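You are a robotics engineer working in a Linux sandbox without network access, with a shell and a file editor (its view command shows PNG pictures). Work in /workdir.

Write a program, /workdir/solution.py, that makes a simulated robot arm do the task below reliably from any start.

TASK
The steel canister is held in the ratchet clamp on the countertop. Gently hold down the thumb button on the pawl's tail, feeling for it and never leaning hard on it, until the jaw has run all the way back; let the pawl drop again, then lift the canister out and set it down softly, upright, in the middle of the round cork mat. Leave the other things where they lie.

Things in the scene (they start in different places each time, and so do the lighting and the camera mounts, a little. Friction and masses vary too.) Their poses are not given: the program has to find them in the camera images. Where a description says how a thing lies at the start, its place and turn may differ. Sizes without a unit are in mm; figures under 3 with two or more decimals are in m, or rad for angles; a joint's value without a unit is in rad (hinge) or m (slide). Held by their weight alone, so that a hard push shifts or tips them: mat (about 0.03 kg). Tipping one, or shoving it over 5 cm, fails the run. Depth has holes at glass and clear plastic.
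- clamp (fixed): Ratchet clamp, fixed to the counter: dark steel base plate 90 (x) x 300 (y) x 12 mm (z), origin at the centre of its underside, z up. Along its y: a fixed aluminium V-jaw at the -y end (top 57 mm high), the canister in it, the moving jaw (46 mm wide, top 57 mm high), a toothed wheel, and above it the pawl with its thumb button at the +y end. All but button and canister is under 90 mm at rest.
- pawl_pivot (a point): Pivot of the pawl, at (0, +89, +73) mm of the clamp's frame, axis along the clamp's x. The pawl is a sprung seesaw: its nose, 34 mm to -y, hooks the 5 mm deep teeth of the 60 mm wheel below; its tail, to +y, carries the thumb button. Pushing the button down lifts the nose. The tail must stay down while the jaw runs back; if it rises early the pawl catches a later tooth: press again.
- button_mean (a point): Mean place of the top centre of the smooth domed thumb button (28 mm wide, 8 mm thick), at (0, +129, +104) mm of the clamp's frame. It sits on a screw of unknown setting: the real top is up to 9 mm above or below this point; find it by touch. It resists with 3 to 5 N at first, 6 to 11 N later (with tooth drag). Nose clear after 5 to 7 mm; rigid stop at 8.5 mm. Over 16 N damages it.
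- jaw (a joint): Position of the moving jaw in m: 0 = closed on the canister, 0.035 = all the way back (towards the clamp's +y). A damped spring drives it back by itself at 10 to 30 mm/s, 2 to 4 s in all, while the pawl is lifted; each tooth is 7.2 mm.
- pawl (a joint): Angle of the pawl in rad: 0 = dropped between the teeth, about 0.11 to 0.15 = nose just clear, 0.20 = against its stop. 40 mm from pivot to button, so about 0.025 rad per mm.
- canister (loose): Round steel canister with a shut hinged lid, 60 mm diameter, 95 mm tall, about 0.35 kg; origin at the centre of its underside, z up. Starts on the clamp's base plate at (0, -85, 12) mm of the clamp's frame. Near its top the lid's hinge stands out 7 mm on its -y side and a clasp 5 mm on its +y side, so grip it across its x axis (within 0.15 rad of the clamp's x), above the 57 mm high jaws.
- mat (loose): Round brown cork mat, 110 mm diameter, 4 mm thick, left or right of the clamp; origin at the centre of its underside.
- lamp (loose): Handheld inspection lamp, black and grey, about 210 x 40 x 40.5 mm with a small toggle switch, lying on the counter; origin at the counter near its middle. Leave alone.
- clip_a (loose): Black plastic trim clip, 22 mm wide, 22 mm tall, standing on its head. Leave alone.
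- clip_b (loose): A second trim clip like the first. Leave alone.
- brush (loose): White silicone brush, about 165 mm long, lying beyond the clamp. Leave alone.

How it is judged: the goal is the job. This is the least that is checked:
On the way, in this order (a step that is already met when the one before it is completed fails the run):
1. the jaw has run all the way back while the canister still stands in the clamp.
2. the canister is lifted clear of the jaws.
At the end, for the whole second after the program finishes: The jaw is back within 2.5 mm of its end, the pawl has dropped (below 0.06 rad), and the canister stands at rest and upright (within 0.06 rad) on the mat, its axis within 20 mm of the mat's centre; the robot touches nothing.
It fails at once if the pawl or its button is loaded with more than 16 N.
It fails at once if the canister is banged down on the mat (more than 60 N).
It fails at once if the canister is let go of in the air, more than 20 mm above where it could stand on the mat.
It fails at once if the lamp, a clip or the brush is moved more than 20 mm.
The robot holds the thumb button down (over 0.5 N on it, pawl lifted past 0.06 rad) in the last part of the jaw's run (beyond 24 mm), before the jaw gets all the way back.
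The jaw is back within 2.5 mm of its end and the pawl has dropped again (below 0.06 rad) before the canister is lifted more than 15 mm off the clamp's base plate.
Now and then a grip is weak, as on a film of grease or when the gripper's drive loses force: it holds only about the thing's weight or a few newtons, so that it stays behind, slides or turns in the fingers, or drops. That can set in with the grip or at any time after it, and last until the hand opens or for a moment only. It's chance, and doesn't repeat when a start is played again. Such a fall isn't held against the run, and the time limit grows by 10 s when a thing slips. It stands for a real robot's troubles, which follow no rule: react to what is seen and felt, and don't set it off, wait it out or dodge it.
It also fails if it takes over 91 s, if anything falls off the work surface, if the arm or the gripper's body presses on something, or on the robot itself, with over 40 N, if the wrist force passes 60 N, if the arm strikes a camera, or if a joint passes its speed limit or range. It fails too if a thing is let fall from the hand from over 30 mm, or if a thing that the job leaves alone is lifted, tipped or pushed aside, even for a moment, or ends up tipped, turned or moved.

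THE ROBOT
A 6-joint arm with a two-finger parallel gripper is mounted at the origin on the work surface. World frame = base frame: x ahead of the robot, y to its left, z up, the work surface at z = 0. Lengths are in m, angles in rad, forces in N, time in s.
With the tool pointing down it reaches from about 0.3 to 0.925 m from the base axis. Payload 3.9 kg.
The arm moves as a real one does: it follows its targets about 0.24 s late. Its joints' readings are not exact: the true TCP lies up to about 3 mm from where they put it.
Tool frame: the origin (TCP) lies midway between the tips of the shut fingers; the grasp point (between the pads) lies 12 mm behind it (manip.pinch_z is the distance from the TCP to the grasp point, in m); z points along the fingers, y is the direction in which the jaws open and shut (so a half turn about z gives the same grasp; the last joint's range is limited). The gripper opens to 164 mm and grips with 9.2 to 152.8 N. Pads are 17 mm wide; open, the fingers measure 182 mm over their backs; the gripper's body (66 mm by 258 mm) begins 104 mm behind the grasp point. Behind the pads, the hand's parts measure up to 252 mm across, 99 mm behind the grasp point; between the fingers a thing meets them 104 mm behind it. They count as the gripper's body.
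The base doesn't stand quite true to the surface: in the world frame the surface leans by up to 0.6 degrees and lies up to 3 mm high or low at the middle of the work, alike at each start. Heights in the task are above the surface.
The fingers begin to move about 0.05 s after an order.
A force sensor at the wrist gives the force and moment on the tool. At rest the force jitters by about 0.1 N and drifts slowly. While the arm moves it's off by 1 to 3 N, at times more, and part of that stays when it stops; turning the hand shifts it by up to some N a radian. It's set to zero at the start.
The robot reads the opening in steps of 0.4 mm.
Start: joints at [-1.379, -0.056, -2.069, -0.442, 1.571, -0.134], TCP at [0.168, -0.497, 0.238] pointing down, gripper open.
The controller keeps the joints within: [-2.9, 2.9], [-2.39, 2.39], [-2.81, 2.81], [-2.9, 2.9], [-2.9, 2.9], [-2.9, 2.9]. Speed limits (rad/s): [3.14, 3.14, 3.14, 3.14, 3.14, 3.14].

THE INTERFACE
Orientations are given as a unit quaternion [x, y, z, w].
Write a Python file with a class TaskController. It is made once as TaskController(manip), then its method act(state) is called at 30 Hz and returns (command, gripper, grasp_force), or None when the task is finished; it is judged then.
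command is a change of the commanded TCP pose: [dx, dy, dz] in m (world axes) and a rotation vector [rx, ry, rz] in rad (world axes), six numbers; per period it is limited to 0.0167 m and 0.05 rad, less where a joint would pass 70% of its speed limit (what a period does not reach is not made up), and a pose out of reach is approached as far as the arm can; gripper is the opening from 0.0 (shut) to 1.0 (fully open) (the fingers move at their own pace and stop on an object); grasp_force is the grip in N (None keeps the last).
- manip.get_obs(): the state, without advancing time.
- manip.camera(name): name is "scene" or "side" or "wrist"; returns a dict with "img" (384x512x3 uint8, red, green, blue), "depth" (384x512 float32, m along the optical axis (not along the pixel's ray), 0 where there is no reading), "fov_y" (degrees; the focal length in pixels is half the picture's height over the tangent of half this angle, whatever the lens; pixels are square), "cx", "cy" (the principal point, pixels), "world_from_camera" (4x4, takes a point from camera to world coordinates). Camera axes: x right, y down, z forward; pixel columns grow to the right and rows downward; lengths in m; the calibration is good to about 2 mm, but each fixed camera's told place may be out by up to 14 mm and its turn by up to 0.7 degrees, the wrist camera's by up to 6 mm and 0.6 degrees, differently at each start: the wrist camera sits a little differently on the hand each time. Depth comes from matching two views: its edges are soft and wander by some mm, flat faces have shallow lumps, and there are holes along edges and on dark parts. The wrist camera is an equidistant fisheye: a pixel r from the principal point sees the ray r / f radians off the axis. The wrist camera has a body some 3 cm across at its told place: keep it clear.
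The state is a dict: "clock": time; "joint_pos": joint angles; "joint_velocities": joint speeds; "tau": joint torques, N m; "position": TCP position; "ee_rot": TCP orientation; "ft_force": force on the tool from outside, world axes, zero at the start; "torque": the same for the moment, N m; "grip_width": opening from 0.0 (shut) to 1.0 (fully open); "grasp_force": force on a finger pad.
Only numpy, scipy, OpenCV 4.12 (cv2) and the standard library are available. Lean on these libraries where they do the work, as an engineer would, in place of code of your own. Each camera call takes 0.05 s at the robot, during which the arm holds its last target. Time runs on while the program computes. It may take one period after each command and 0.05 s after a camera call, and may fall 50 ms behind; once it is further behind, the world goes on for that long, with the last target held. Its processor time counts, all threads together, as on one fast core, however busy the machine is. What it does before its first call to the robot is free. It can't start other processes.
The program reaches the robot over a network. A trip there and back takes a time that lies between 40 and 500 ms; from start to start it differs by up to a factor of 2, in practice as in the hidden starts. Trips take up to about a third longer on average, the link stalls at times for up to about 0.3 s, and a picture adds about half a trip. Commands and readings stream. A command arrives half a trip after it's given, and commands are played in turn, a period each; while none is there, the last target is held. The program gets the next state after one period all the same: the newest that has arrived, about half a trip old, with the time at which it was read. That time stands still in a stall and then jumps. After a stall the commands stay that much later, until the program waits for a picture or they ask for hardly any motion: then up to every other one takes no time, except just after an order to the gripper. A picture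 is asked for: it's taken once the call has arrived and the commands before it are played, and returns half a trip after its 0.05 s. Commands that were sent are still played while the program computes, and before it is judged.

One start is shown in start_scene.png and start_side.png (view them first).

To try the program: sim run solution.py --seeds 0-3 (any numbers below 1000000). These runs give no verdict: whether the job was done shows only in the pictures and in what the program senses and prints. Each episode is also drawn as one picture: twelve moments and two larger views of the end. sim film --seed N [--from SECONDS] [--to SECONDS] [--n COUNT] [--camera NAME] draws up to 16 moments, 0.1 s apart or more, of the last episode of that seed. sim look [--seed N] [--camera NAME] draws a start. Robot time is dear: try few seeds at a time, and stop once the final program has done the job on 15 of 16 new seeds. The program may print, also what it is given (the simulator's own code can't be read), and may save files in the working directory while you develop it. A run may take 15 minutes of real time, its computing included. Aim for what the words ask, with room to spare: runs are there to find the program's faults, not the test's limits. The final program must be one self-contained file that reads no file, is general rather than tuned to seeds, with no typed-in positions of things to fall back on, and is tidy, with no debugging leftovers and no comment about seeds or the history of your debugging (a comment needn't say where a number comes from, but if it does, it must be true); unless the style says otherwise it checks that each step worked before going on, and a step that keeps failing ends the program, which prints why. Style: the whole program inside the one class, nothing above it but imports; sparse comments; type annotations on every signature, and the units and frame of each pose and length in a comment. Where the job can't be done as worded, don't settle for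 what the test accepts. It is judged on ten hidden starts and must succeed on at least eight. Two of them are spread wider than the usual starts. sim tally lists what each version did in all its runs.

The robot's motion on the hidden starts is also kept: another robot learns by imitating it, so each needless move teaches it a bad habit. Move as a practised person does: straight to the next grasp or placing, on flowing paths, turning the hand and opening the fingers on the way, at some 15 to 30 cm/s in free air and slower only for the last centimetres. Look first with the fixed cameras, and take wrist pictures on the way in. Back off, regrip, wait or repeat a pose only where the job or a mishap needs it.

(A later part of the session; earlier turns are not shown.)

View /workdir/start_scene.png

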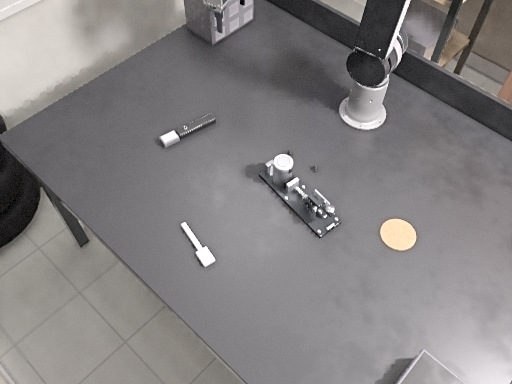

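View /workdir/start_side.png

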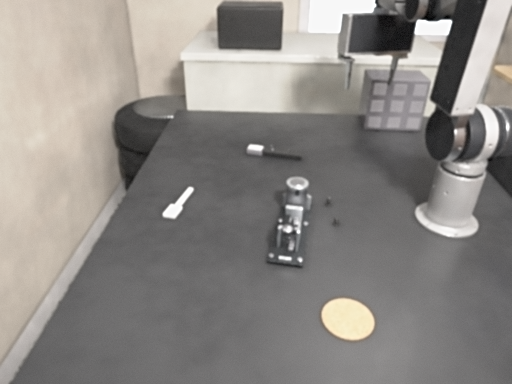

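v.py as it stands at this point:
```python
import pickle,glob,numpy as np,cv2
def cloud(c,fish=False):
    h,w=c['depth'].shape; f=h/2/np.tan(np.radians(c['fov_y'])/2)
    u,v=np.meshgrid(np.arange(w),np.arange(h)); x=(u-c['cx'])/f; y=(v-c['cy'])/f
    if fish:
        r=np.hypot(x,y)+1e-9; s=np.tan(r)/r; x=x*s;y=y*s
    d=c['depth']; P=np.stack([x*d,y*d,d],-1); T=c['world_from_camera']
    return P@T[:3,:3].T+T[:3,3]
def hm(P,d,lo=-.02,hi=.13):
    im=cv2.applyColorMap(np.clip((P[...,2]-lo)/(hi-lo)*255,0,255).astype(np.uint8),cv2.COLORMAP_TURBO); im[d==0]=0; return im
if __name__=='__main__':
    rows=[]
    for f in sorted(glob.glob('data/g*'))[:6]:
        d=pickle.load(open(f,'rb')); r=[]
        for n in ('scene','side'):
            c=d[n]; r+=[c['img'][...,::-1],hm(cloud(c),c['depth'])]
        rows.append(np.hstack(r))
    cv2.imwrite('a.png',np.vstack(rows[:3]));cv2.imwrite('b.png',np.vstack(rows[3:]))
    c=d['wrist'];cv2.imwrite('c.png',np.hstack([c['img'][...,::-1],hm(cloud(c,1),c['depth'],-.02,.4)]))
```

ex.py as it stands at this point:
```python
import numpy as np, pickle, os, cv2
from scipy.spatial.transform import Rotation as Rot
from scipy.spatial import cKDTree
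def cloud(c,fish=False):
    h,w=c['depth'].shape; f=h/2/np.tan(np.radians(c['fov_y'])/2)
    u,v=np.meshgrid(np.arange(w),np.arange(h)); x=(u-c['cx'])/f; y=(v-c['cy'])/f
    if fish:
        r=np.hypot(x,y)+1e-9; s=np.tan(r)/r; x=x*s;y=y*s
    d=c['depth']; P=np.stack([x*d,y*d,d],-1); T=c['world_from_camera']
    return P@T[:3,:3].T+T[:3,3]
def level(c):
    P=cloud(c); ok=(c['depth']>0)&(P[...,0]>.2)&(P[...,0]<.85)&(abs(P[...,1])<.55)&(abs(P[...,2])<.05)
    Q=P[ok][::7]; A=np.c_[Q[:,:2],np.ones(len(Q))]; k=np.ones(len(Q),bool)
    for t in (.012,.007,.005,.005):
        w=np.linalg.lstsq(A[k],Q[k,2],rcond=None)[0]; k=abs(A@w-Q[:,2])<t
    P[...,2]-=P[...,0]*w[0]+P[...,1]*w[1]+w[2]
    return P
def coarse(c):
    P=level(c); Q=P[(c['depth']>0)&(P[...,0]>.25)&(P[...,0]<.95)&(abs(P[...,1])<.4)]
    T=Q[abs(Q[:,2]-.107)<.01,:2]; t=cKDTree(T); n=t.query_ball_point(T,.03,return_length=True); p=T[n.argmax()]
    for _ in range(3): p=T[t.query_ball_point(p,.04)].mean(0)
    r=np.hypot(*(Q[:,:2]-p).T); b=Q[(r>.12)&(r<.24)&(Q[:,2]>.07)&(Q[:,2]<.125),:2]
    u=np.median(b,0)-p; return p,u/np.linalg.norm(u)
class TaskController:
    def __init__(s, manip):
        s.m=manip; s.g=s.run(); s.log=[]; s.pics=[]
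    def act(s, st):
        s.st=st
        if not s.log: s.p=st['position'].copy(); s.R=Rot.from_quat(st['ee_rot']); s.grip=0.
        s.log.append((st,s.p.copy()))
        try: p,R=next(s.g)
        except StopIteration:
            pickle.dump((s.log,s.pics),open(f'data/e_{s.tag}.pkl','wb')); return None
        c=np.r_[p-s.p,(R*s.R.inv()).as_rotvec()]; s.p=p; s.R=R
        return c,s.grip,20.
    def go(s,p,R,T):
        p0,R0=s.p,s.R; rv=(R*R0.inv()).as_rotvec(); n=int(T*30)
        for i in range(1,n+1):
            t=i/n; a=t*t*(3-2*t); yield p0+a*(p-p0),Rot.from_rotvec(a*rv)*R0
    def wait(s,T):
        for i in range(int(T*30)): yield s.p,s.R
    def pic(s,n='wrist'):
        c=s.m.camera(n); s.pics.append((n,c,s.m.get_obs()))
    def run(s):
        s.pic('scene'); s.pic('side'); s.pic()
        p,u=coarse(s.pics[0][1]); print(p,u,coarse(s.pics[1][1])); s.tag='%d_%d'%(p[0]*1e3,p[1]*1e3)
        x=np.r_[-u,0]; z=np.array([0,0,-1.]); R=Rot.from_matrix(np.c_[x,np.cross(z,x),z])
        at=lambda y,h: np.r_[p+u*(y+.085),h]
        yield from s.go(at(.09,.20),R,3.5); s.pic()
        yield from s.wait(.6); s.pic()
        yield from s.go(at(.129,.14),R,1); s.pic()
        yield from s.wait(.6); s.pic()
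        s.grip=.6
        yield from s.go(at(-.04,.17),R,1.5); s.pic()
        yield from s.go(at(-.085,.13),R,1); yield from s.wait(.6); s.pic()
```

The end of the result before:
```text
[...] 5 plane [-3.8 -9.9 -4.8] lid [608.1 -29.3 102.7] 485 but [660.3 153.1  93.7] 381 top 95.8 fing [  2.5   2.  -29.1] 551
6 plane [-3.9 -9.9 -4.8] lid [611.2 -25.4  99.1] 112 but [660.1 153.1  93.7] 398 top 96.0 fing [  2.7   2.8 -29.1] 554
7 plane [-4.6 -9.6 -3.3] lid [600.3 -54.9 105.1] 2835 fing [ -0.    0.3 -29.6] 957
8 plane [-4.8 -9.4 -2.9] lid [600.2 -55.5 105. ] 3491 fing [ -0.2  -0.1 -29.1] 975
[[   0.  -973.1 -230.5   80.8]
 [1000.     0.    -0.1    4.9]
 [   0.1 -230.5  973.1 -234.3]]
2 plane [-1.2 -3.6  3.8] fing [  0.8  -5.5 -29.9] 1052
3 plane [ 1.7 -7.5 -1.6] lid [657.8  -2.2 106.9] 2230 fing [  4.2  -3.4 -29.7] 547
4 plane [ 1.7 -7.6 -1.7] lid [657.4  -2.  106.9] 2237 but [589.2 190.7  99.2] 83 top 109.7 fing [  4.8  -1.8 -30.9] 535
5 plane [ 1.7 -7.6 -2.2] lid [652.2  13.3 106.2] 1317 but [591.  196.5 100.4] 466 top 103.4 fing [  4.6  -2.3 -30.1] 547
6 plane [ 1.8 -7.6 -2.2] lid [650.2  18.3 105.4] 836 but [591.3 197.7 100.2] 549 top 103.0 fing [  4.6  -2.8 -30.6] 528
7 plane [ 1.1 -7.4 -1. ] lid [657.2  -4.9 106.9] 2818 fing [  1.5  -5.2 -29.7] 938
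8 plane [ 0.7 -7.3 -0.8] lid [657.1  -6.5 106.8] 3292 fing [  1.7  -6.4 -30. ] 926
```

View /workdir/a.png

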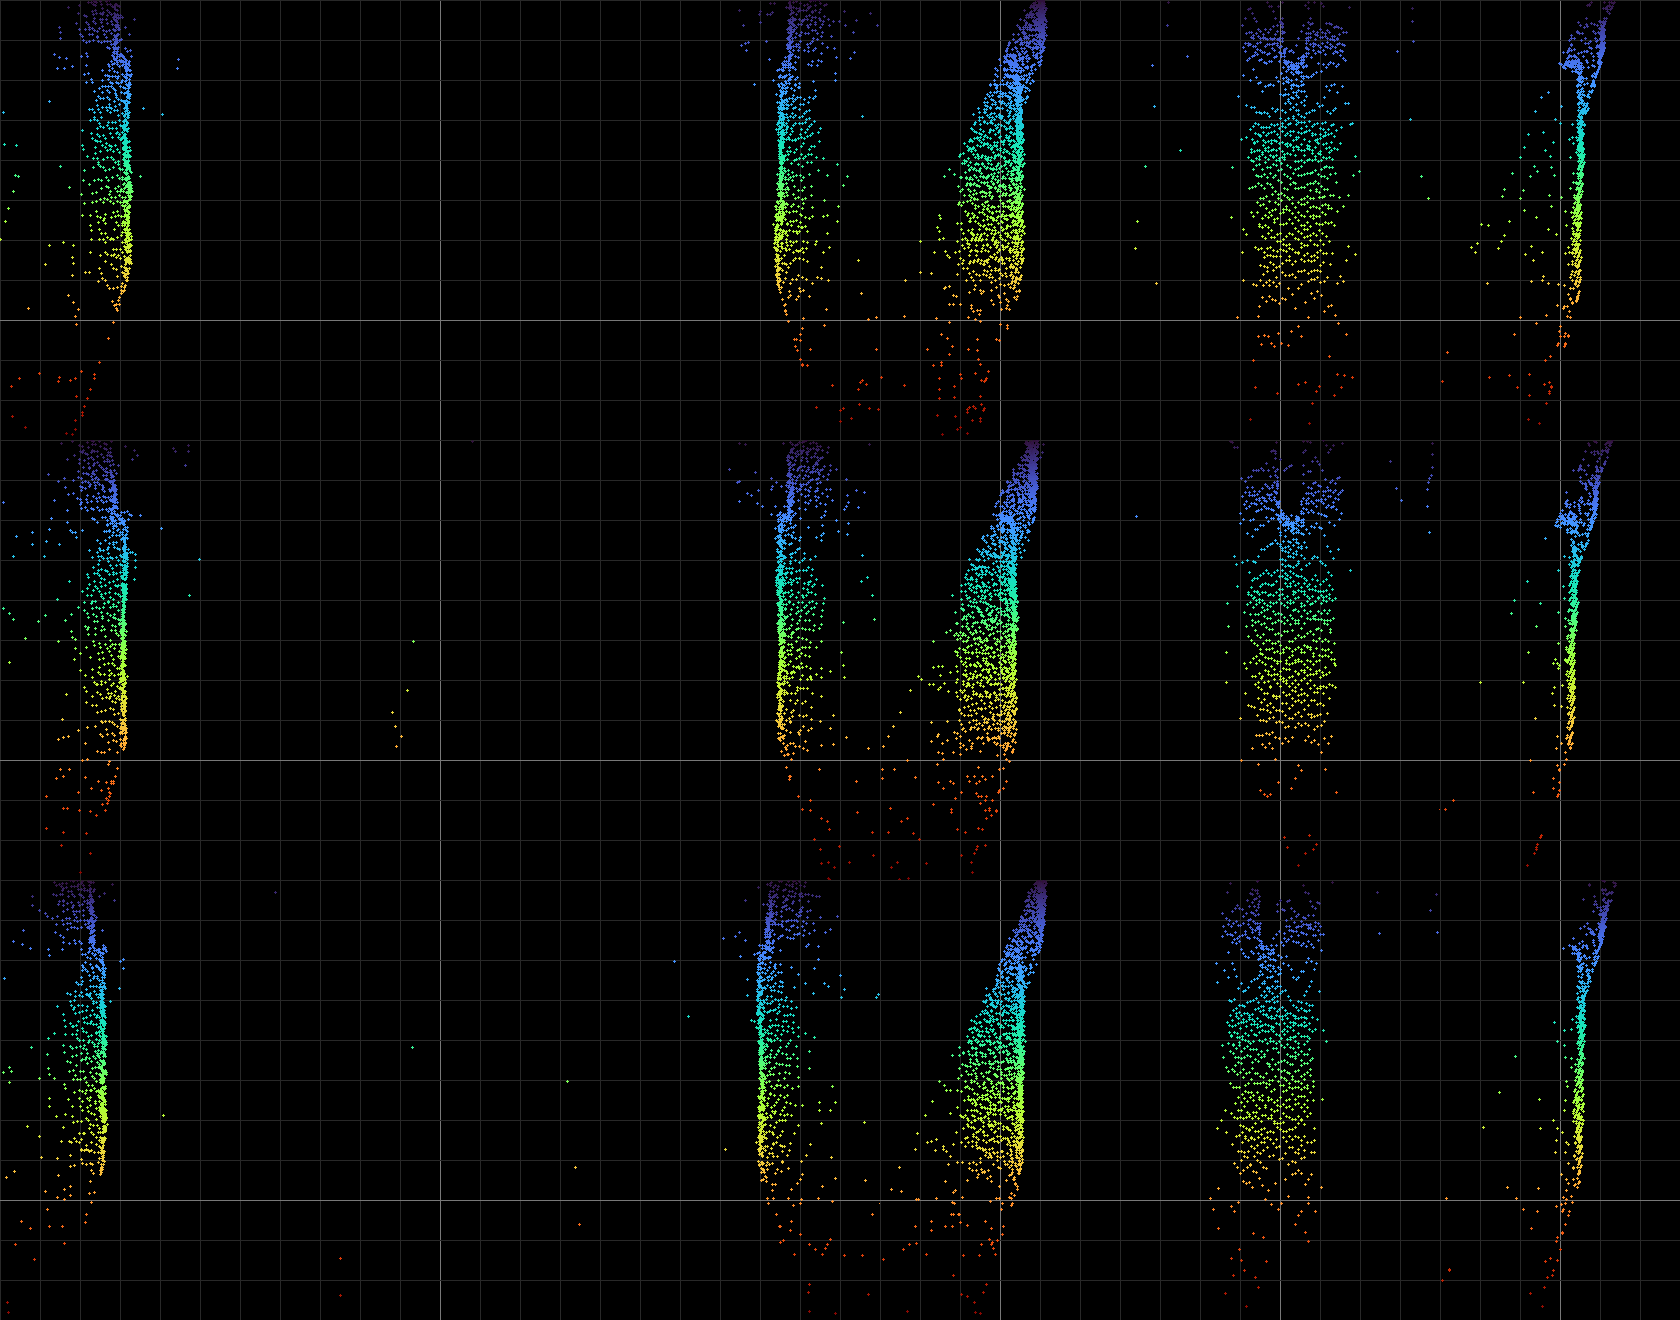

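```bash
cd /workdir; cat > v4.py <<'E'
from v import *
from scipy.spatial.transform import Rotation as Rot
np.set_printoptions(precision=1,suppress=True,linewidth=150)
for f in sorted(glob.glob('data/g*')):
    d=pickle.load(open(f,'rb')); o=d['st']; c=d['wrist']
    L=((cloud(c,1)-o['position'])@Rot.from_quat(o['ee_rot']).as_matrix()*1e3)[c['depth']>0]
    Q=L[(L[:,2]>-45)&(L[:,2]<-15)&(abs(L[:,0])<25)&(abs(L[:,1])<110)]
    a,b=Q[Q[:,1]>0],Q[Q[:,1]<0]
    print(np.percentile(Q[:,0],[5,10,50,80,90]),np.percentile(a[:,1],25).round(1),np.percentile(b[:,1],75).round(1))
E
python3 v4.py
python3 - <<'E'
s=open('/workdir/ex.py').read()
s=s[:s.index("        yield from s.go(at(.09,.20)")].replace("data/e_","data/p_").replace("s.grip=0.","s.grip=.36")
s+='''        TC=np.linalg.inv(s.pose(s.pics[2][2]))@s.pics[2][1]['world_from_camera']
        yield from s.go(at(.135,.175),R,3.5); yield from s.wait(.3); s.pic()
        c=s.pics[-1][1]; P=cloud(c,1)[c['depth']>0]; W=c['world_from_camera']@np.linalg.inv(TC); L=(P-W[:3,3])@W[:3,:3]
        Q=L[(L[:,2]>-.045)&(L[:,2]<-.015)&(abs(L[:,0])<.025)&(abs(L[:,1])<.06)]
        off=np.array([np.percentile(Q[:,0],85)-.0065,(np.percentile(Q[Q[:,1]>0,1],25)+np.percentile(Q[Q[:,1]<0,1],75))/2,0]); print(off)
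        P=P-W[:3,:3]@off; b=at(.129,0)
        B=P[(np.hypot(*(P[:,:2]-b[:2]).T)<.04)&(P[:,2]>.08)&(P[:,2]<.125)]; top=np.percentile(B[:,2],95); b=B[B[:,2]>top-.005].mean(0); b[2]=top; print(b)
        s.grip=0
        yield from s.go(b+[0,0,.012],R,1); yield from s.wait(.7); s.pic()
        f0=np.mean([l[0]['ft_force'][2] for l in s.log[-8:]],0); zc=None
        while True:
            f=s.st['ft_force'][2]-f0; z=s.st['position'][2]
            if zc is None and f>2: zc=z; print('contact',zc)
            if f>11.5 or s.p[2]<b[2]-.025: break
            v=.004 if zc is None or z>zc-.004 else .0008
            yield s.p-[0,0,v/30],R
        for i in range(8):
            yield from s.wait(.3); s.pic()
        yield from s.go(s.p+[0,0,.008],R,2)
        yield from s.go(at(-.085,.16),R,2) if 0 else s.go(s.p+[0,0,.06],R,.7)
        s.pic(); s.grip=.6
        yield from s.go(at(-.075,.17),R,1.5); yield from s.wait(.6); s.pic()
        for k in (1,2):
            yield from s.go(s.p,Rot.from_rotvec([0,0,np.pi/2])*s.R,1.6); yield from s.wait(.6); s.pic()
    def pose(s,o):
        T=np.eye(4);T[:3,:3]=Rot.from_quat(o['ee_rot']).as_matrix();T[:3,3]=o['position'];return T
'''
open('/workdir/ex2.py','w').write(s)
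E
sim run ex2.py --seeds 3-4
```

```text
[-5.1 -3.7  5.1  8.1  8.4] 83.5 -80.2
[-8.6 -7.3  1.7  4.6  5.1] 85.0 -78.0
[-8.1 -6.6  2.4  5.1  5.5] 80.3 -84.1
[-9.7 -8.2  0.8  3.4  3.7] 85.1 -79.0
[ 0.5  2.8 10.  11.9 12.2] 85.9 -78.8
[-2.5 -0.8  7.1  8.8  9.9] 84.2 -79.9
seed 3: ran (26.17 s)
  peaks (forces smoothed over 0.04 s; joint_speed as a share of its limit): {'wrist_N': 13.72, 'joint_speed': 0.46}
  printed:
    [ 0.47215007 -0.06979478] [-0.09111963  0.99583995] (array([ 0.46149963, -0.05714254]), array([-0.04533832,  0.99897169]))
    [0.00209056 0.00212947 0.        ]
    [0.45176715 0.14293179 0.10920606]
    contact 0.10494948538453656
seed 4: ran (25.1 s)
  peaks (forces smoothed over 0.04 s; joint_speed as a share of its limit): {'wrist_N': 14.29, 'joint_speed': 0.46}
  printed:
    [ 0.58743833 -0.12742833] [0.28281555 0.95917432] (array([ 0.59543554, -0.12126532]), array([0.27586252, 0.9611971 ]))
    [0.00296926 0.00211889 0.        ]
    [0.6543503  0.07512119 0.10441781]
    contact 0.10735195987630906
seed 3 drawn, picture: /workdir/pics/film_11_3.png
seed 4 drawn, picture: /workdir/pics/film_11_4.png
2 run
```

```bash
cd /workdir; cat > v5.py <<'E'
from v import *
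from scipy.spatial.transform import Rotation as Rot
np.set_printoptions(precision=1,suppress=True,linewidth=150)
rows=[]
for f in sorted(glob.glob('data/p_*')):
    log,pics=pickle.load(open(f,'rb')); print(f)
    for st,p in log[::3]:
        if 5.5<st['clock']<19 and p[2]<.125: print(round(st['clock'],2),round(p[2]*1e3,2),round(st['position'][2]*1e3,2),(st['position']-p)*1e3,st['ft_force'])
    rows.append(np.hstack([cv2.resize(pics[i][1]['img'][:256,200:320,::-1],None,fx=1.5,fy=1.5) for i in range(3,14)]))
    for n,c,o in pics[-3:]:
        P=cloud(c,1)[c['depth']>0]; p0=o['position']; m=(np.hypot(*(P[:,:2]-p0[:2]).T)<.06)&(abs(P[:,2]-.107)<.012); Q=P[m]; 
        Q=Q[abs(Q[:,2]-np.median(Q[:,2]))<.004]
        h=cv2.convexHull((Q[:,:2]*1e3).astype(np.float32)); M=cv2.moments(h); cen=np.array([M['m10'],M['m01']])/M['m00']
        L=(cloud(c,1)[c['depth']>0]-o['position'])@Rot.from_quat(o['ee_rot']).as_matrix()*1e3
        F=L[(L[:,2]>-45)&(L[:,2]<-15)&(abs(L[:,0])<25)&(abs(L[:,1])<70)]
        print('lid',Q.mean(0)*1e3,cen,np.sqrt(M['m00']/np.pi),'tool',(np.r_[cen,0]-p0*1e3)@Rot.from_quat(o['ee_rot']).as_matrix(),'fx',np.percentile(F[:,0],85),(np.percentile(F[F[:,1]>0,1],25)+np.percentile(F[F[:,1]<0,1],75))/2)
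cv2.imwrite('a.png',np.vstack(rows))
E
python3 v5.py
```

View /workdir/a.png

```text
data/p_472_-69.pkl
5.55 121.21 124.57 [ 0.  -0.1  3.4] [ 0.5 -0.4 -1.2]
5.65 121.21 122.98 [ 0.1 -0.3  1.8] [ 0.4 -0.1 -0.4]
5.75 121.21 122.3 [ 0.1 -0.3  1.1] [ 0.4 -0.  -0.1]
5.84 121.21 122.07 [ 0.2 -0.4  0.9] [ 0.2 -0.4 -0.3]
5.95 121.21 121.85 [ 0.1 -0.4  0.6] [ 0.3 -0.2 -0.4]
6.05 121.21 121.8 [ 0.1 -0.4  0.6] [ 0.2 -0.1 -0.2]
6.3 120.81 121.69 [ 0.  -0.4  0.9] [ 0.2 -0.2 -0.1]
6.39 120.41 121.7 [ 0.1 -0.4  1.3] [ 0.2  0.  -0.3]
6.5 120.01 121.49 [ 0.1 -0.4  1.5] [ 0.1  0.1 -0.1]
6.6 119.61 121.15 [ 0.1 -0.4  1.5] [0.1 0.2 0.3]
6.7 119.21 120.8 [ 0.1 -0.4  1.6] [-0.   0.2  0.2]
6.79 118.81 120.48 [ 0.1 -0.4  1.7] [ 0.1  0.2 -0.1]
6.89 118.41 120.13 [ 0.1 -0.4  1.7] [-0.  -0.1 -0.4]
6.99 118.01 119.7 [ 0.1 -0.5  1.7] [ 0.  -0.2 -0.3]
7.1 117.61 119.24 [ 0.1 -0.4  1.6] [-0.1 -0.2 -0.1]
7.19 117.21 118.85 [ 0.  -0.5  1.6] [-0.2 -0.3 -0.3]
7.3 116.81 118.42 [ 0.  -0.4  1.6] [-0.1 -0.3 -0.4]
7.32 116.41 118.4 [ 0.1 -0.5  2. ] [-0.3 -0.3 -0.4]
7.5 116.01 117.68 [ 0.  -0.4  1.7] [ 0.  -0.4 -0.4]
7.6 115.61 117.39 [ 0.  -0.4  1.8] [-0.1 -0.4 -0.2]
7.7 115.21 117.06 [ 0.  -0.4  1.9] [ 0.  -0.4 -0.3]
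7.8 114.81 116.7 [ 0.  -0.5  1.9] [-0.1 -0.6 -0.4]
7.89 114.41 116.39 [ 0.  -0.4  2. ] [-0.1 -0.2 -0.3]
7.99 114.01 115.97 [ 0.  -0.4  2. ] [-0.1 -0.1 -0.4]
8.1 113.61 115.54 [ 0.1 -0.4  1.9] [ 0.  -0.2 -0.3]
8.2 113.21 115.16 [ 0.1 -0.4  2. ] [-0.2 -0.4 -0.5]
8.3 112.81 114.74 [ 0.  -0.5  1.9] [-0.2 -0.2 -0.1]
8.4 112.41 114.38 [ 0.1 -0.4  2. ] [-0.  -0.6 -0.3]
8.49 112.01 113.98 [ 0.1 -0.5  2. ] [-0.2 -0.3 -0.6]
8.6 111.61 113.56 [ 0.  -0.5  2. ] [ 0.  -0.  -0.6]
8.69 111.21 113.22 [ 0.1 -0.4  2. ] [-0.   0.1 -0.4]
8.8 110.81 112.76 [ 0.1 -0.4  2. ] [-0.2  0.2 -0.4]
8.89 110.41 112.39 [ 0.1 -0.4  2. ] [ 0.   0.1 -0.6]
9.0 110.01 111.96 [ 0.1 -0.4  2. ] [ 0.4 -0.1 -0.5]
9.1 109.61 111.54 [ 0.  -0.4  1.9] [ 0.2  0.2 -0.4]
9.2 109.21 111.14 [ 0.1 -0.4  1.9] [-0.2 -0.1 -0.5]
9.29 108.81 110.76 [ 0.  -0.4  2. ] [-0.4 -0.2 -0.2]
9.4 108.41 110.4 [ 0.1 -0.4  2. ] [-0.4 -0.2 -0.4]
9.5 108.01 109.94 [ 0.  -0.4  1.9] [-0.1 -0.4 -0. ]
9.59 107.61 109.63 [ 0.1 -0.5  2. ] [-0.3 -0.2 -0.1]
9.69 107.21 109.21 [ 0.1 -0.4  2. ] [-0.1 -0.2 -0.2]
9.8 106.81 108.76 [ 0.  -0.4  2. ] [-0.1 -0.1 -0.2]
9.9 106.41 108.36 [ 0.1 -0.5  2. ] [-0.1 -0.3 -0. ]
10.0 106.01 107.94 [ 0.  -0.5  1.9] [-0.1 -0.2 -0.3]
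10.09 105.61 107.61 [ 0.1 -0.4  2. ] [-0.1  0.1 -0.2]
10.19 105.21 107.19 [ 0.1 -0.5  2. ] [-0.  -0.  -0.2]
10.3 104.81 106.77 [ 0.1 -0.4  2. ] [-0.1 -0.5 -0.2]
10.4 104.41 106.37 [ 0.1 -0.5  2. ] [-0.2 -0.1 -0.6]
10.5 104.01 105.96 [ 0.1 -0.4  2. ] [-0.6 -0.2  0. ]
10.6 103.61 105.52 [ 0.  -0.5  1.9] [-0.2 -0.  -0.4]
10.69 103.21 105.19 [ 0.  -0.4  2. ] [-0.1 -0.2 -0.4]
10.8 102.81 104.95 [ 0.2 -0.4  2.1] [-1.5  0.5  3. ]
10.9 102.41 104.75 [ 0.4 -0.3  2.3] [-2.6  0.8  5.7]
11.0 102.01 104.53 [ 0.6 -0.2  2.5] [-3.5  1.2  8.5]
11.08 101.61 104.33 [ 0.7 -0.1  2.7] [-3.3  1.7  8.6]
11.2 101.21 104.02 [0.8 0.1 2.8] [-4.3  2.3 11.1]
11.3 100.81 103.67 [0.9 0.2 2.9] [-4.3  2.5 10.8]
11.4 100.41 103.42 [1.  0.3 3. ] [-3.6  3.2 10.8]
11.49 100.27 103.09 [1.1 0.4 2.8] [-3.2  3.4 10.4]
11.6 100.27 102.8 [1.2 0.6 2.5] [-3.   3.9 10.3]
11.7 100.27 102.51 [1.3 0.6 2.2] [-3.8  4.  12.7]
11.96 100.27 102.16 [1.3 0.7 1.9] [-2.8  4.5 11.5]
12.05 100.27 102.18 [1.4 0.7 1.9] [-3.   4.3 11.6]
12.15 100.27 102.14 [1.3 0.7 1.9] [-3.   4.3 11.8]
12.41 100.27 102.15 [1.4 0.7 1.9] [-2.9  4.2 11.8]
12.51 100.27 102.15 [1.4 0.7 1.9] [-3.2  4.5 11.8]
12.61 100.27 102.15 [1.4 0.7 1.9] [-3.   4.5 11.7]
12.86 100.27 102.15 [1.4 0.7 1.9] [-3.   4.4 11.7]
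12.96 100.27 102.12 [1.4 0.7 1.9] [-3.   4.4 11.8]
13.06 100.27 102.16 [1.4 0.7 1.9] [-3.1  4.4 11.6]
13.32 100.27 102.14 [1.4 0.7 1.9] [-3.   4.4 11.9]
13.42 100.27 102.13 [1.4 0.7 1.9] [-3.1  4.4 11.7]
13.53 100.27 102.17 [1.4 0.7 1.9] [-2.9  4.4 11.8]
13.78 100.27 102.15 [1.4 0.7 1.9] [-3.1  4.3 11.7]
13.88 100.27 102.15 [1.4 0.7 1.9] [-3.1  4.4 11.6]
13.97 100.27 102.13 [1.4 0.7 1.9] [-3.   4.4 11.7]
14.22 100.27 102.14 [1.4 0.7 1.9] [-2.9  4.4 11.8]
14.32 100.27 102.14 [1.4 0.7 1.9] [-3.1  4.5 11.7]
14.42 100.27 102.13 [1.4 0.7 1.9] [-3.1  4.4 11.9]
14.67 100.27 102.16 [1.4 0.7 1.9] [-3.   4.6 11.7]
14.76 100.27 102.13 [1.4 0.7 1.9] [-3.1  4.4 11.7]
14.87 100.27 102.14 [1.4 0.7 1.9] [-3.2  4.3 11.7]
15.11 100.3 102.17 [1.4 0.7 1.9] [-3.1  4.6 11.8]
15.2 100.43 102.14 [1.4 0.7 1.7] [-3.   4.4 11.7]
15.31 100.66 102.18 [1.4 0.7 1.5] [-3.1  4.5 11.6]
15.4 100.98 102.17 [1.4 0.7 1.2] [-3.2  4.4 11.7]
15.51 101.38 102.17 [1.4 0.7 0.8] [-3.   4.5 11.7]
15.61 101.84 102.11 [1.3 0.7 0.3] [-2.3  4.8 12.1]
15.7 102.35 102.22 [ 1.1  0.7 -0.1] [ 0.2  3.9 10.9]
15.8 102.9 102.37 [ 0.9  0.6 -0.5] [2.5 2.8 8.9]
15.9 103.48 102.5 [ 0.6  0.2 -1. ] [1.9 1.4 6.7]
16.0 104.07 102.6 [ 0.2 -0.1 -1.5] [2.  0.3 5. ]
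16.11 104.67 102.81 [-0.3 -0.3 -1.9] [ 0.9 -0.   2.3]
16.21 105.26 103.09 [-0.7 -0.5 -2.2] [ 0.4 -0.4  0.4]
16.31 105.83 103.66 [-0.8 -0.5 -2.2] [-0.  -0.3 -0.2]
16.41 106.37 104.63 [-0.5 -0.5 -1.7] [-0.6 -0.5 -0.2]
16.51 106.87 105.45 [-0.2 -0.5 -1.4] [-0.4 -0.4 -0.4]
16.6 107.31 106.11 [-0.1 -0.5 -1.2] [-0.5  0.2 -0.8]
16.7 107.68 106.75 [-0.  -0.4 -0.9] [-0.3 -0.4 -0.3]
16.8 107.97 107.29 [ 0.  -0.4 -0.7] [-0.2 -0.2 -1. ]
16.9 108.17 107.72 [-0.  -0.4 -0.5] [-0.3  0.  -0.6]
17.01 108.27 108.1 [ 0.  -0.4 -0.2] [-0.3  0.  -0.2]
17.1 109.8 108.4 [ 0.1 -0.4 -1.4] [-0.   0.1 -0.4]
17.21 116.86 108.6 [ 0.  -0.4 -8.3] [ 0.2 -0.  -0.5]
lid [461.7 -73.7 110.4] [461.5 -72.4] 30.18550478620114 tool [ 11.1  10.8 170.5] fx 7.937893996358288 2.3106119276218138
lid [464.3 -74.2 110.4] [460.9 -74.3] 30.987770698334597 tool [-11.9  12.9 170.5] fx 7.828817665622115 2.308607432945209
lid [464.5 -71.6 110.5] [465.6 -75. ] 31.19153409548608 tool [-14.4  -7.  170.4] fx 8.047882854003564 2.14479434790249
data/p_587_-127.pkl
5.52 116.42 131.35 [-1.   1.8 14.9] [ 0.5  0.8 -1. ]
5.62 116.42 125.03 [-0.6  0.8  8.6] [ 0.4  0.8 -0.3]
5.72 116.42 120.74 [-0.3  0.1  4.3] [0.5 0.2 0.3]
5.82 116.42 118.64 [-0.1 -0.2  2.2] [-0.   0.2  0.1]
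5.92 116.42 117.74 [ 0.1 -0.3  1.3] [ 0.1  0.4 -0.1]
6.02 116.42 117.34 [ 0.1 -0.4  0.9] [0.3 0.6 0.2]
6.12 116.42 117.13 [ 0.1 -0.4  0.7] [ 0.2  0.5 -0.2]
6.22 116.42 117.08 [ 0.1 -0.4  0.7] [0.4 0.7 0.2]
6.49 116.02 116.94 [ 0.1 -0.4  0.9] [0.4 0.4 0.2]
6.6 115.62 116.92 [ 0.1 -0.4  1.3] [0.3 0.5 0.3]
6.7 115.22 116.75 [ 0.1 -0.4  1.5] [0.3 0.1 0.1]
6.79 114.82 116.46 [ 0.1 -0.4  1.6] [0.3 0.3 0.1]
6.89 114.42 116.13 [ 0.1 -0.4  1.7] [0.6 0.4 0.3]
6.99 114.02 115.7 [ 0.  -0.4  1.7] [0.8 0.2 0.1]
7.09 113.62 115.37 [ 0.1 -0.5  1.8] [0.3 0.1 0.1]
7.19 113.22 114.92 [ 0.  -0.4  1.7] [0.5 0.2 0.2]
7.29 112.82 114.55 [ 0.1 -0.4  1.7] [0.8 0.4 0.3]
7.4 112.42 114.13 [ 0.1 -0.4  1.7] [0.6 0.6 0.2]
7.49 112.02 113.82 [ 0.1 -0.4  1.8] [ 0.3  0.5 -0. ]
7.59 111.62 113.41 [ 0.1 -0.4  1.8] [ 0.   0.4 -0. ]
7.69 111.22 112.95 [ 0.1 -0.4  1.7] [ 0.4  0.5 -0.1]
7.79 110.82 112.57 [ 0.1 -0.4  1.7] [ 0.8  0.6 -0.3]
7.9 110.42 112.13 [ 0.  -0.4  1.7] [ 0.8  1.  -0.3]
7.99 110.02 111.79 [ 0.1 -0.4  1.8] [ 0.5  1.1 -0.2]
8.09 109.62 111.4 [ 0.1 -0.5  1.8] [ 0.4  0.7 -0.4]
8.2 109.22 110.92 [ 0.1 -0.4  1.7] [ 0.6  0.7 -0.3]
8.29 108.82 110.6 [ 0.1 -0.5  1.8] [0.4 0.9 0. ]
8.4 108.42 110.14 [ 0.1 -0.4  1.7] [ 0.2  1.  -0.1]
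8.49 108.02 109.78 [ 0.1 -0.4  1.8] [0.2 1.1 0.1]
8.6 107.62 109.38 [ 0.1 -0.4  1.8] [ 0.3  0.4 -0.3]
8.69 107.22 108.94 [ 0.1 -0.4  1.7] [ 0.7  0.5 -0.1]
8.79 106.82 108.59 [ 0.1 -0.4  1.8] [ 0.3  0.4 -0. ]
8.9 106.42 108.11 [ 0.1 -0.4  1.7] [0.4 0.4 0.2]
8.99 106.02 107.77 [ 0.1 -0.4  1.8] [0.3 0.4 0. ]
9.08 105.62 107.44 [ 0.1 -0.4  1.8] [0.2 0.4 0.8]
9.19 105.22 107.22 [ 0.3 -0.4  2. ] [-1.1  1.2  3.4]
9.29 104.82 107.04 [ 0.4 -0.4  2.2] [-1.6  1.8  5.5]
9.39 104.42 106.85 [ 0.6 -0.3  2.4] [-2.5  2.2  7.7]
9.49 104.02 106.69 [ 0.7 -0.3  2.7] [-3.5  2.6  9.7]
9.6 103.62 106.43 [ 0.9 -0.1  2.8] [-2.7  2.9  9.7]
9.69 103.22 106.2 [ 1.  -0.1  3. ] [-2.   3.2  9.7]
9.79 102.82 105.95 [1.1 0.1 3.1] [-2.8  3.5 11.3]
9.9 102.42 105.68 [1.3 0.2 3.3] [-2.5  4.  11.3]
9.99 102.28 105.4 [1.4 0.3 3.1] [-1.3  4.9 11.1]
10.1 102.28 105.16 [1.5 0.3 2.9] [-1.7  4.6 11.1]
10.19 102.28 104.9 [1.6 0.4 2.6] [-1.6  5.5 12. ]
10.47 102.28 104.82 [1.7 0.5 2.5] [-2.4  5.5 13.1]
10.57 102.28 104.77 [1.7 0.5 2.5] [-2.3  5.6 13.3]
10.68 102.28 104.81 [1.7 0.5 2.5] [-2.4  5.5 13.3]
10.95 102.28 104.8 [1.7 0.5 2.5] [-2.4  5.6 13.3]
11.05 102.28 104.82 [1.7 0.5 2.5] [-2.4  5.6 13.3]
11.15 102.28 104.79 [1.7 0.5 2.5] [-2.4  5.5 13.2]
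11.43 102.28 104.85 [1.7 0.5 2.6] [-2.4  5.5 13.3]
11.53 102.28 104.81 [1.7 0.5 2.5] [-2.4  5.6 13.2]
11.63 102.28 104.78 [1.7 0.5 2.5] [-2.5  5.6 13.2]
11.91 102.28 104.81 [1.7 0.5 2.5] [-2.4  5.6 13.2]
12.0 102.28 104.79 [1.7 0.5 2.5] [-2.3  5.6 13.3]
12.11 102.28 104.77 [1.7 0.5 2.5] [-2.4  5.6 13.3]
12.38 102.28 104.8 [1.7 0.5 2.5] [-2.4  5.5 13.2]
12.48 102.28 104.81 [1.7 0.5 2.5] [-2.4  5.8 13.2]
12.57 102.28 104.8 [1.7 0.5 2.5] [-2.1  5.7 13.4]
12.86 102.28 104.83 [1.7 0.5 2.5] [-2.3  5.7 13.3]
12.96 102.28 104.81 [1.7 0.5 2.5] [-2.4  5.6 13.2]
13.06 102.28 104.82 [1.7 0.5 2.5] [-2.5  5.6 13.2]
13.34 102.28 104.86 [1.8 0.5 2.6] [-2.4  5.7 13.3]
13.44 102.28 104.81 [1.7 0.5 2.5] [-2.3  5.7 13.4]
13.55 102.28 104.79 [1.7 0.5 2.5] [-2.3  5.7 13.2]
13.82 102.31 104.77 [1.7 0.5 2.5] [-2.4  5.7 13.3]
13.93 102.44 104.81 [1.7 0.5 2.4] [-2.3  5.8 13.4]
14.03 102.67 104.81 [1.7 0.5 2.1] [-2.4  5.7 13.3]
14.12 102.99 104.78 [1.7 0.5 1.8] [-2.5  5.7 13.3]
14.22 103.39 104.77 [1.7 0.5 1.4] [-2.2  5.7 13.2]
14.33 103.85 104.79 [1.7 0.5 0.9] [-2.3  5.7 13.1]
14.43 104.36 104.73 [1.6 0.5 0.4] [-0.6  4.9 11.3]
14.53 104.91 104.69 [ 1.4  0.5 -0.2] [ 1.5  5.2 11.1]
14.62 105.49 104.79 [ 1.2  0.4 -0.7] [2.7 3.3 9.2]
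14.73 106.08 104.89 [ 0.8  0.2 -1.2] [2.9 2.2 7.1]
14.82 106.68 104.92 [ 0.4 -0.1 -1.8] [2.7 1.  5.9]
14.93 107.28 105.12 [ 0.1 -0.2 -2.2] [2.2 0.7 4.1]
15.03 107.85 105.33 [-0.5 -0.3 -2.5] [ 1.2 -0.1  1.8]
15.13 108.39 105.77 [-0.8 -0.4 -2.6] [ 0.5  0.3 -0.5]
15.23 108.88 106.73 [-0.6 -0.4 -2.2] [ 0.5  0.3 -0. ]
15.33 109.32 107.71 [-0.3 -0.4 -1.6] [ 0.7  0.2 -0.3]
15.43 109.69 108.49 [-0.2 -0.4 -1.2] [0.  0.5 0.3]
15.53 109.98 109.1 [-0.  -0.4 -0.9] [0.2 0.3 0.1]
15.63 110.18 109.61 [-0.  -0.4 -0.6] [0.1 0.4 0.2]
15.73 110.28 110.03 [ 0.  -0.4 -0.2] [0.2 0.4 0. ]
15.82 111.81 110.36 [ 0.1 -0.4 -1.5] [-0.1  0.5  0.2]
15.93 118.87 110.54 [ 0.  -0.4 -8.3] [0.2 0.3 0.2]
lid [ 590.1 -132.5  103. ] [ 596.8 -125.9] 33.68067437602117 tool [  5.4  -8.4 170.5] fx 9.152667206690555 1.9475262327736296
lid [ 593.4 -133.9  103.1] [ 592.3 -133.6] 30.235372520857908 tool [  6.   14.1 170.5] fx 9.37141897720952 1.8427817351453584
lid [ 594.4 -129.8  103.1] [ 594.2 -130.9] 29.81359869061203 tool [-11.3   7.4 170.4] fx 9.375191750884214 1.859548353433091
```

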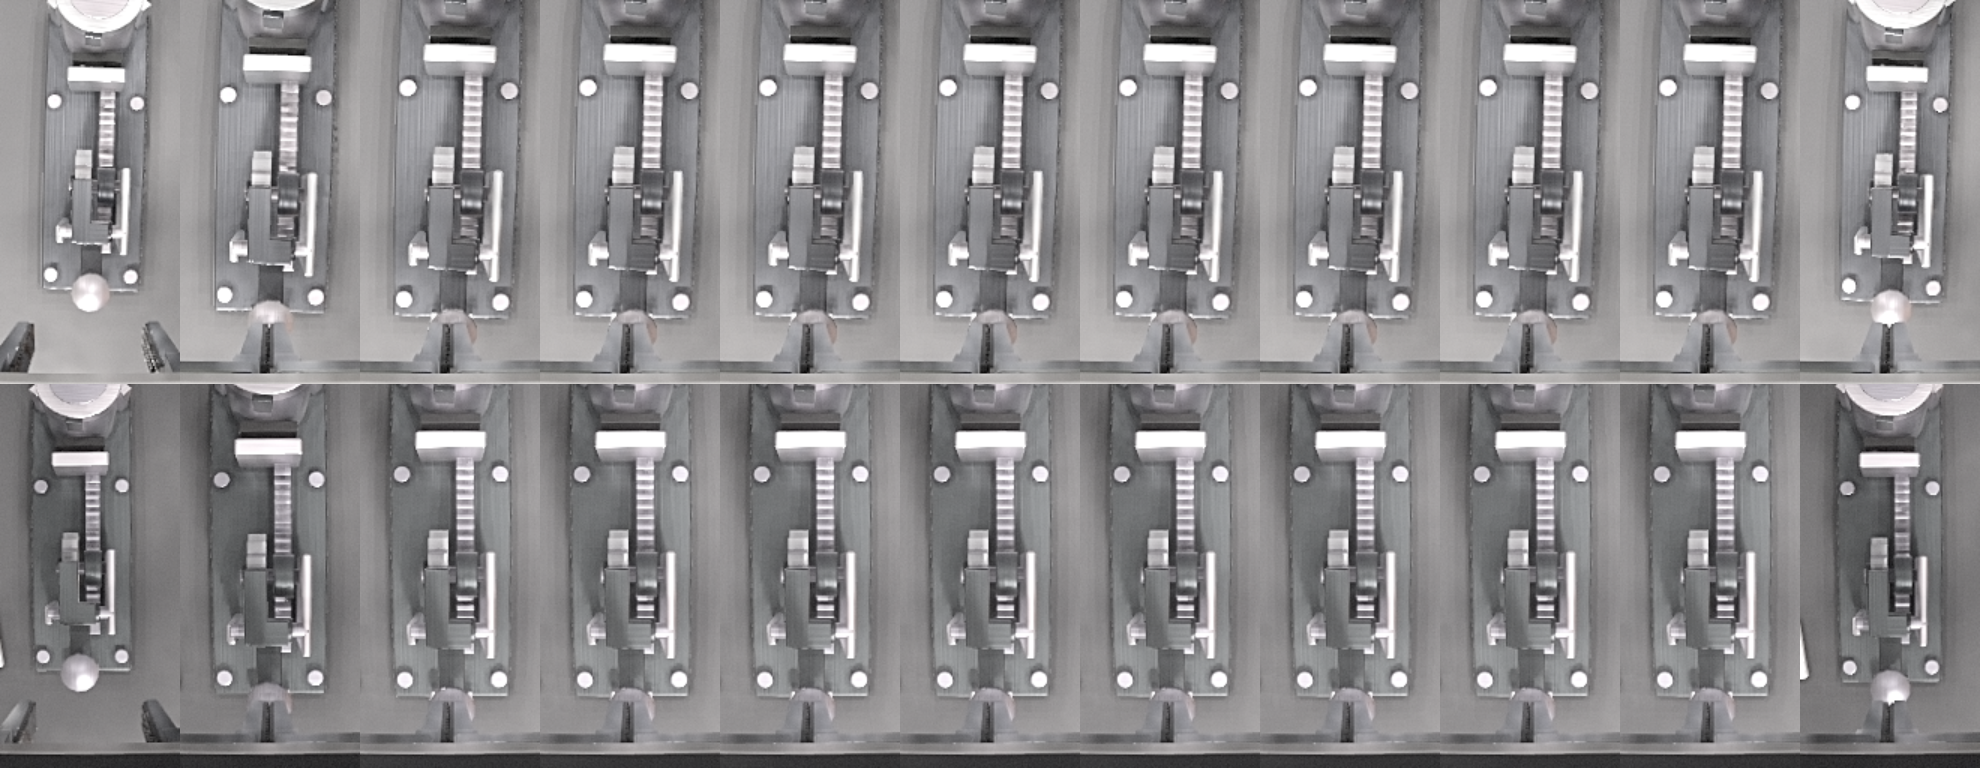

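```bash
cd /workdir; cat > v6.py <<'E'
from v import *
from scipy.spatial.transform import Rotation as Rot
np.set_printoptions(precision=1,suppress=True,linewidth=150)
def pose(o):
    T=np.eye(4);T[:3,:3]=Rot.from_quat(o['ee_rot']).as_matrix();T[:3,3]=o['position'];return T
def plot(Q,a,b,lo,hi,s=6):
    im=np.zeros((int((hi[1]-lo[1])*s),int((hi[0]-lo[0])*s),3),np.uint8)
    for x in range(int(lo[0]),int(hi[0])):
        if x%10==0: im[:,int((x-lo[0])*s)]=120 if x==0 else 50
    for x in range(int(lo[1]),int(hi[1])):
        if x%10==0: im[int((x-lo[1])*s)]=120 if x==0 else 50
    for q in Q: cv2.circle(im,(int((q[a]-lo[0])*s),int((q[b]-lo[1])*s)),1,(0,255,255),-1)
    return im
rows=[]
for f in sorted(glob.glob('data/p_*')):
    log,pics=pickle.load(open(f,'rb'))
    TC=np.linalg.inv(pose(pics[2][2]))@pics[2][1]['world_from_camera']
    c=pics[3][1]; W=c['world_from_camera']@np.linalg.inv(TC); L=((cloud(c,1)-W[:3,3])@W[:3,:3]*1e3)[c['depth']>0]
    Q=L[(L[:,2]>-190)&(L[:,2]<10)&(abs(L[:,1])<70)&(abs(L[:,0])<50)]
    rows+=[plot(Q,1,2,(-70,-190),(70,10),4.5),plot(Q,0,2,(-20,-190),(50,10),4.5)]
cv2.imwrite('a.png',np.hstack(rows))
cv2.imwrite('b.png',cv2.resize(np.vstack([c['img'][190:270,180:350,::-1],cv2.applyColorMap(np.clip((c['depth'][190:270,180:350]-.08)/.2*255,0,255).astype(np.uint8),cv2.COLORMAP_TURBO)]),None,fx=6,fy=6,interpolation=cv2.INTER_NEAREST))
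E
python3 v6.py
```

View /workdir/a.png

View /workdir/b.png

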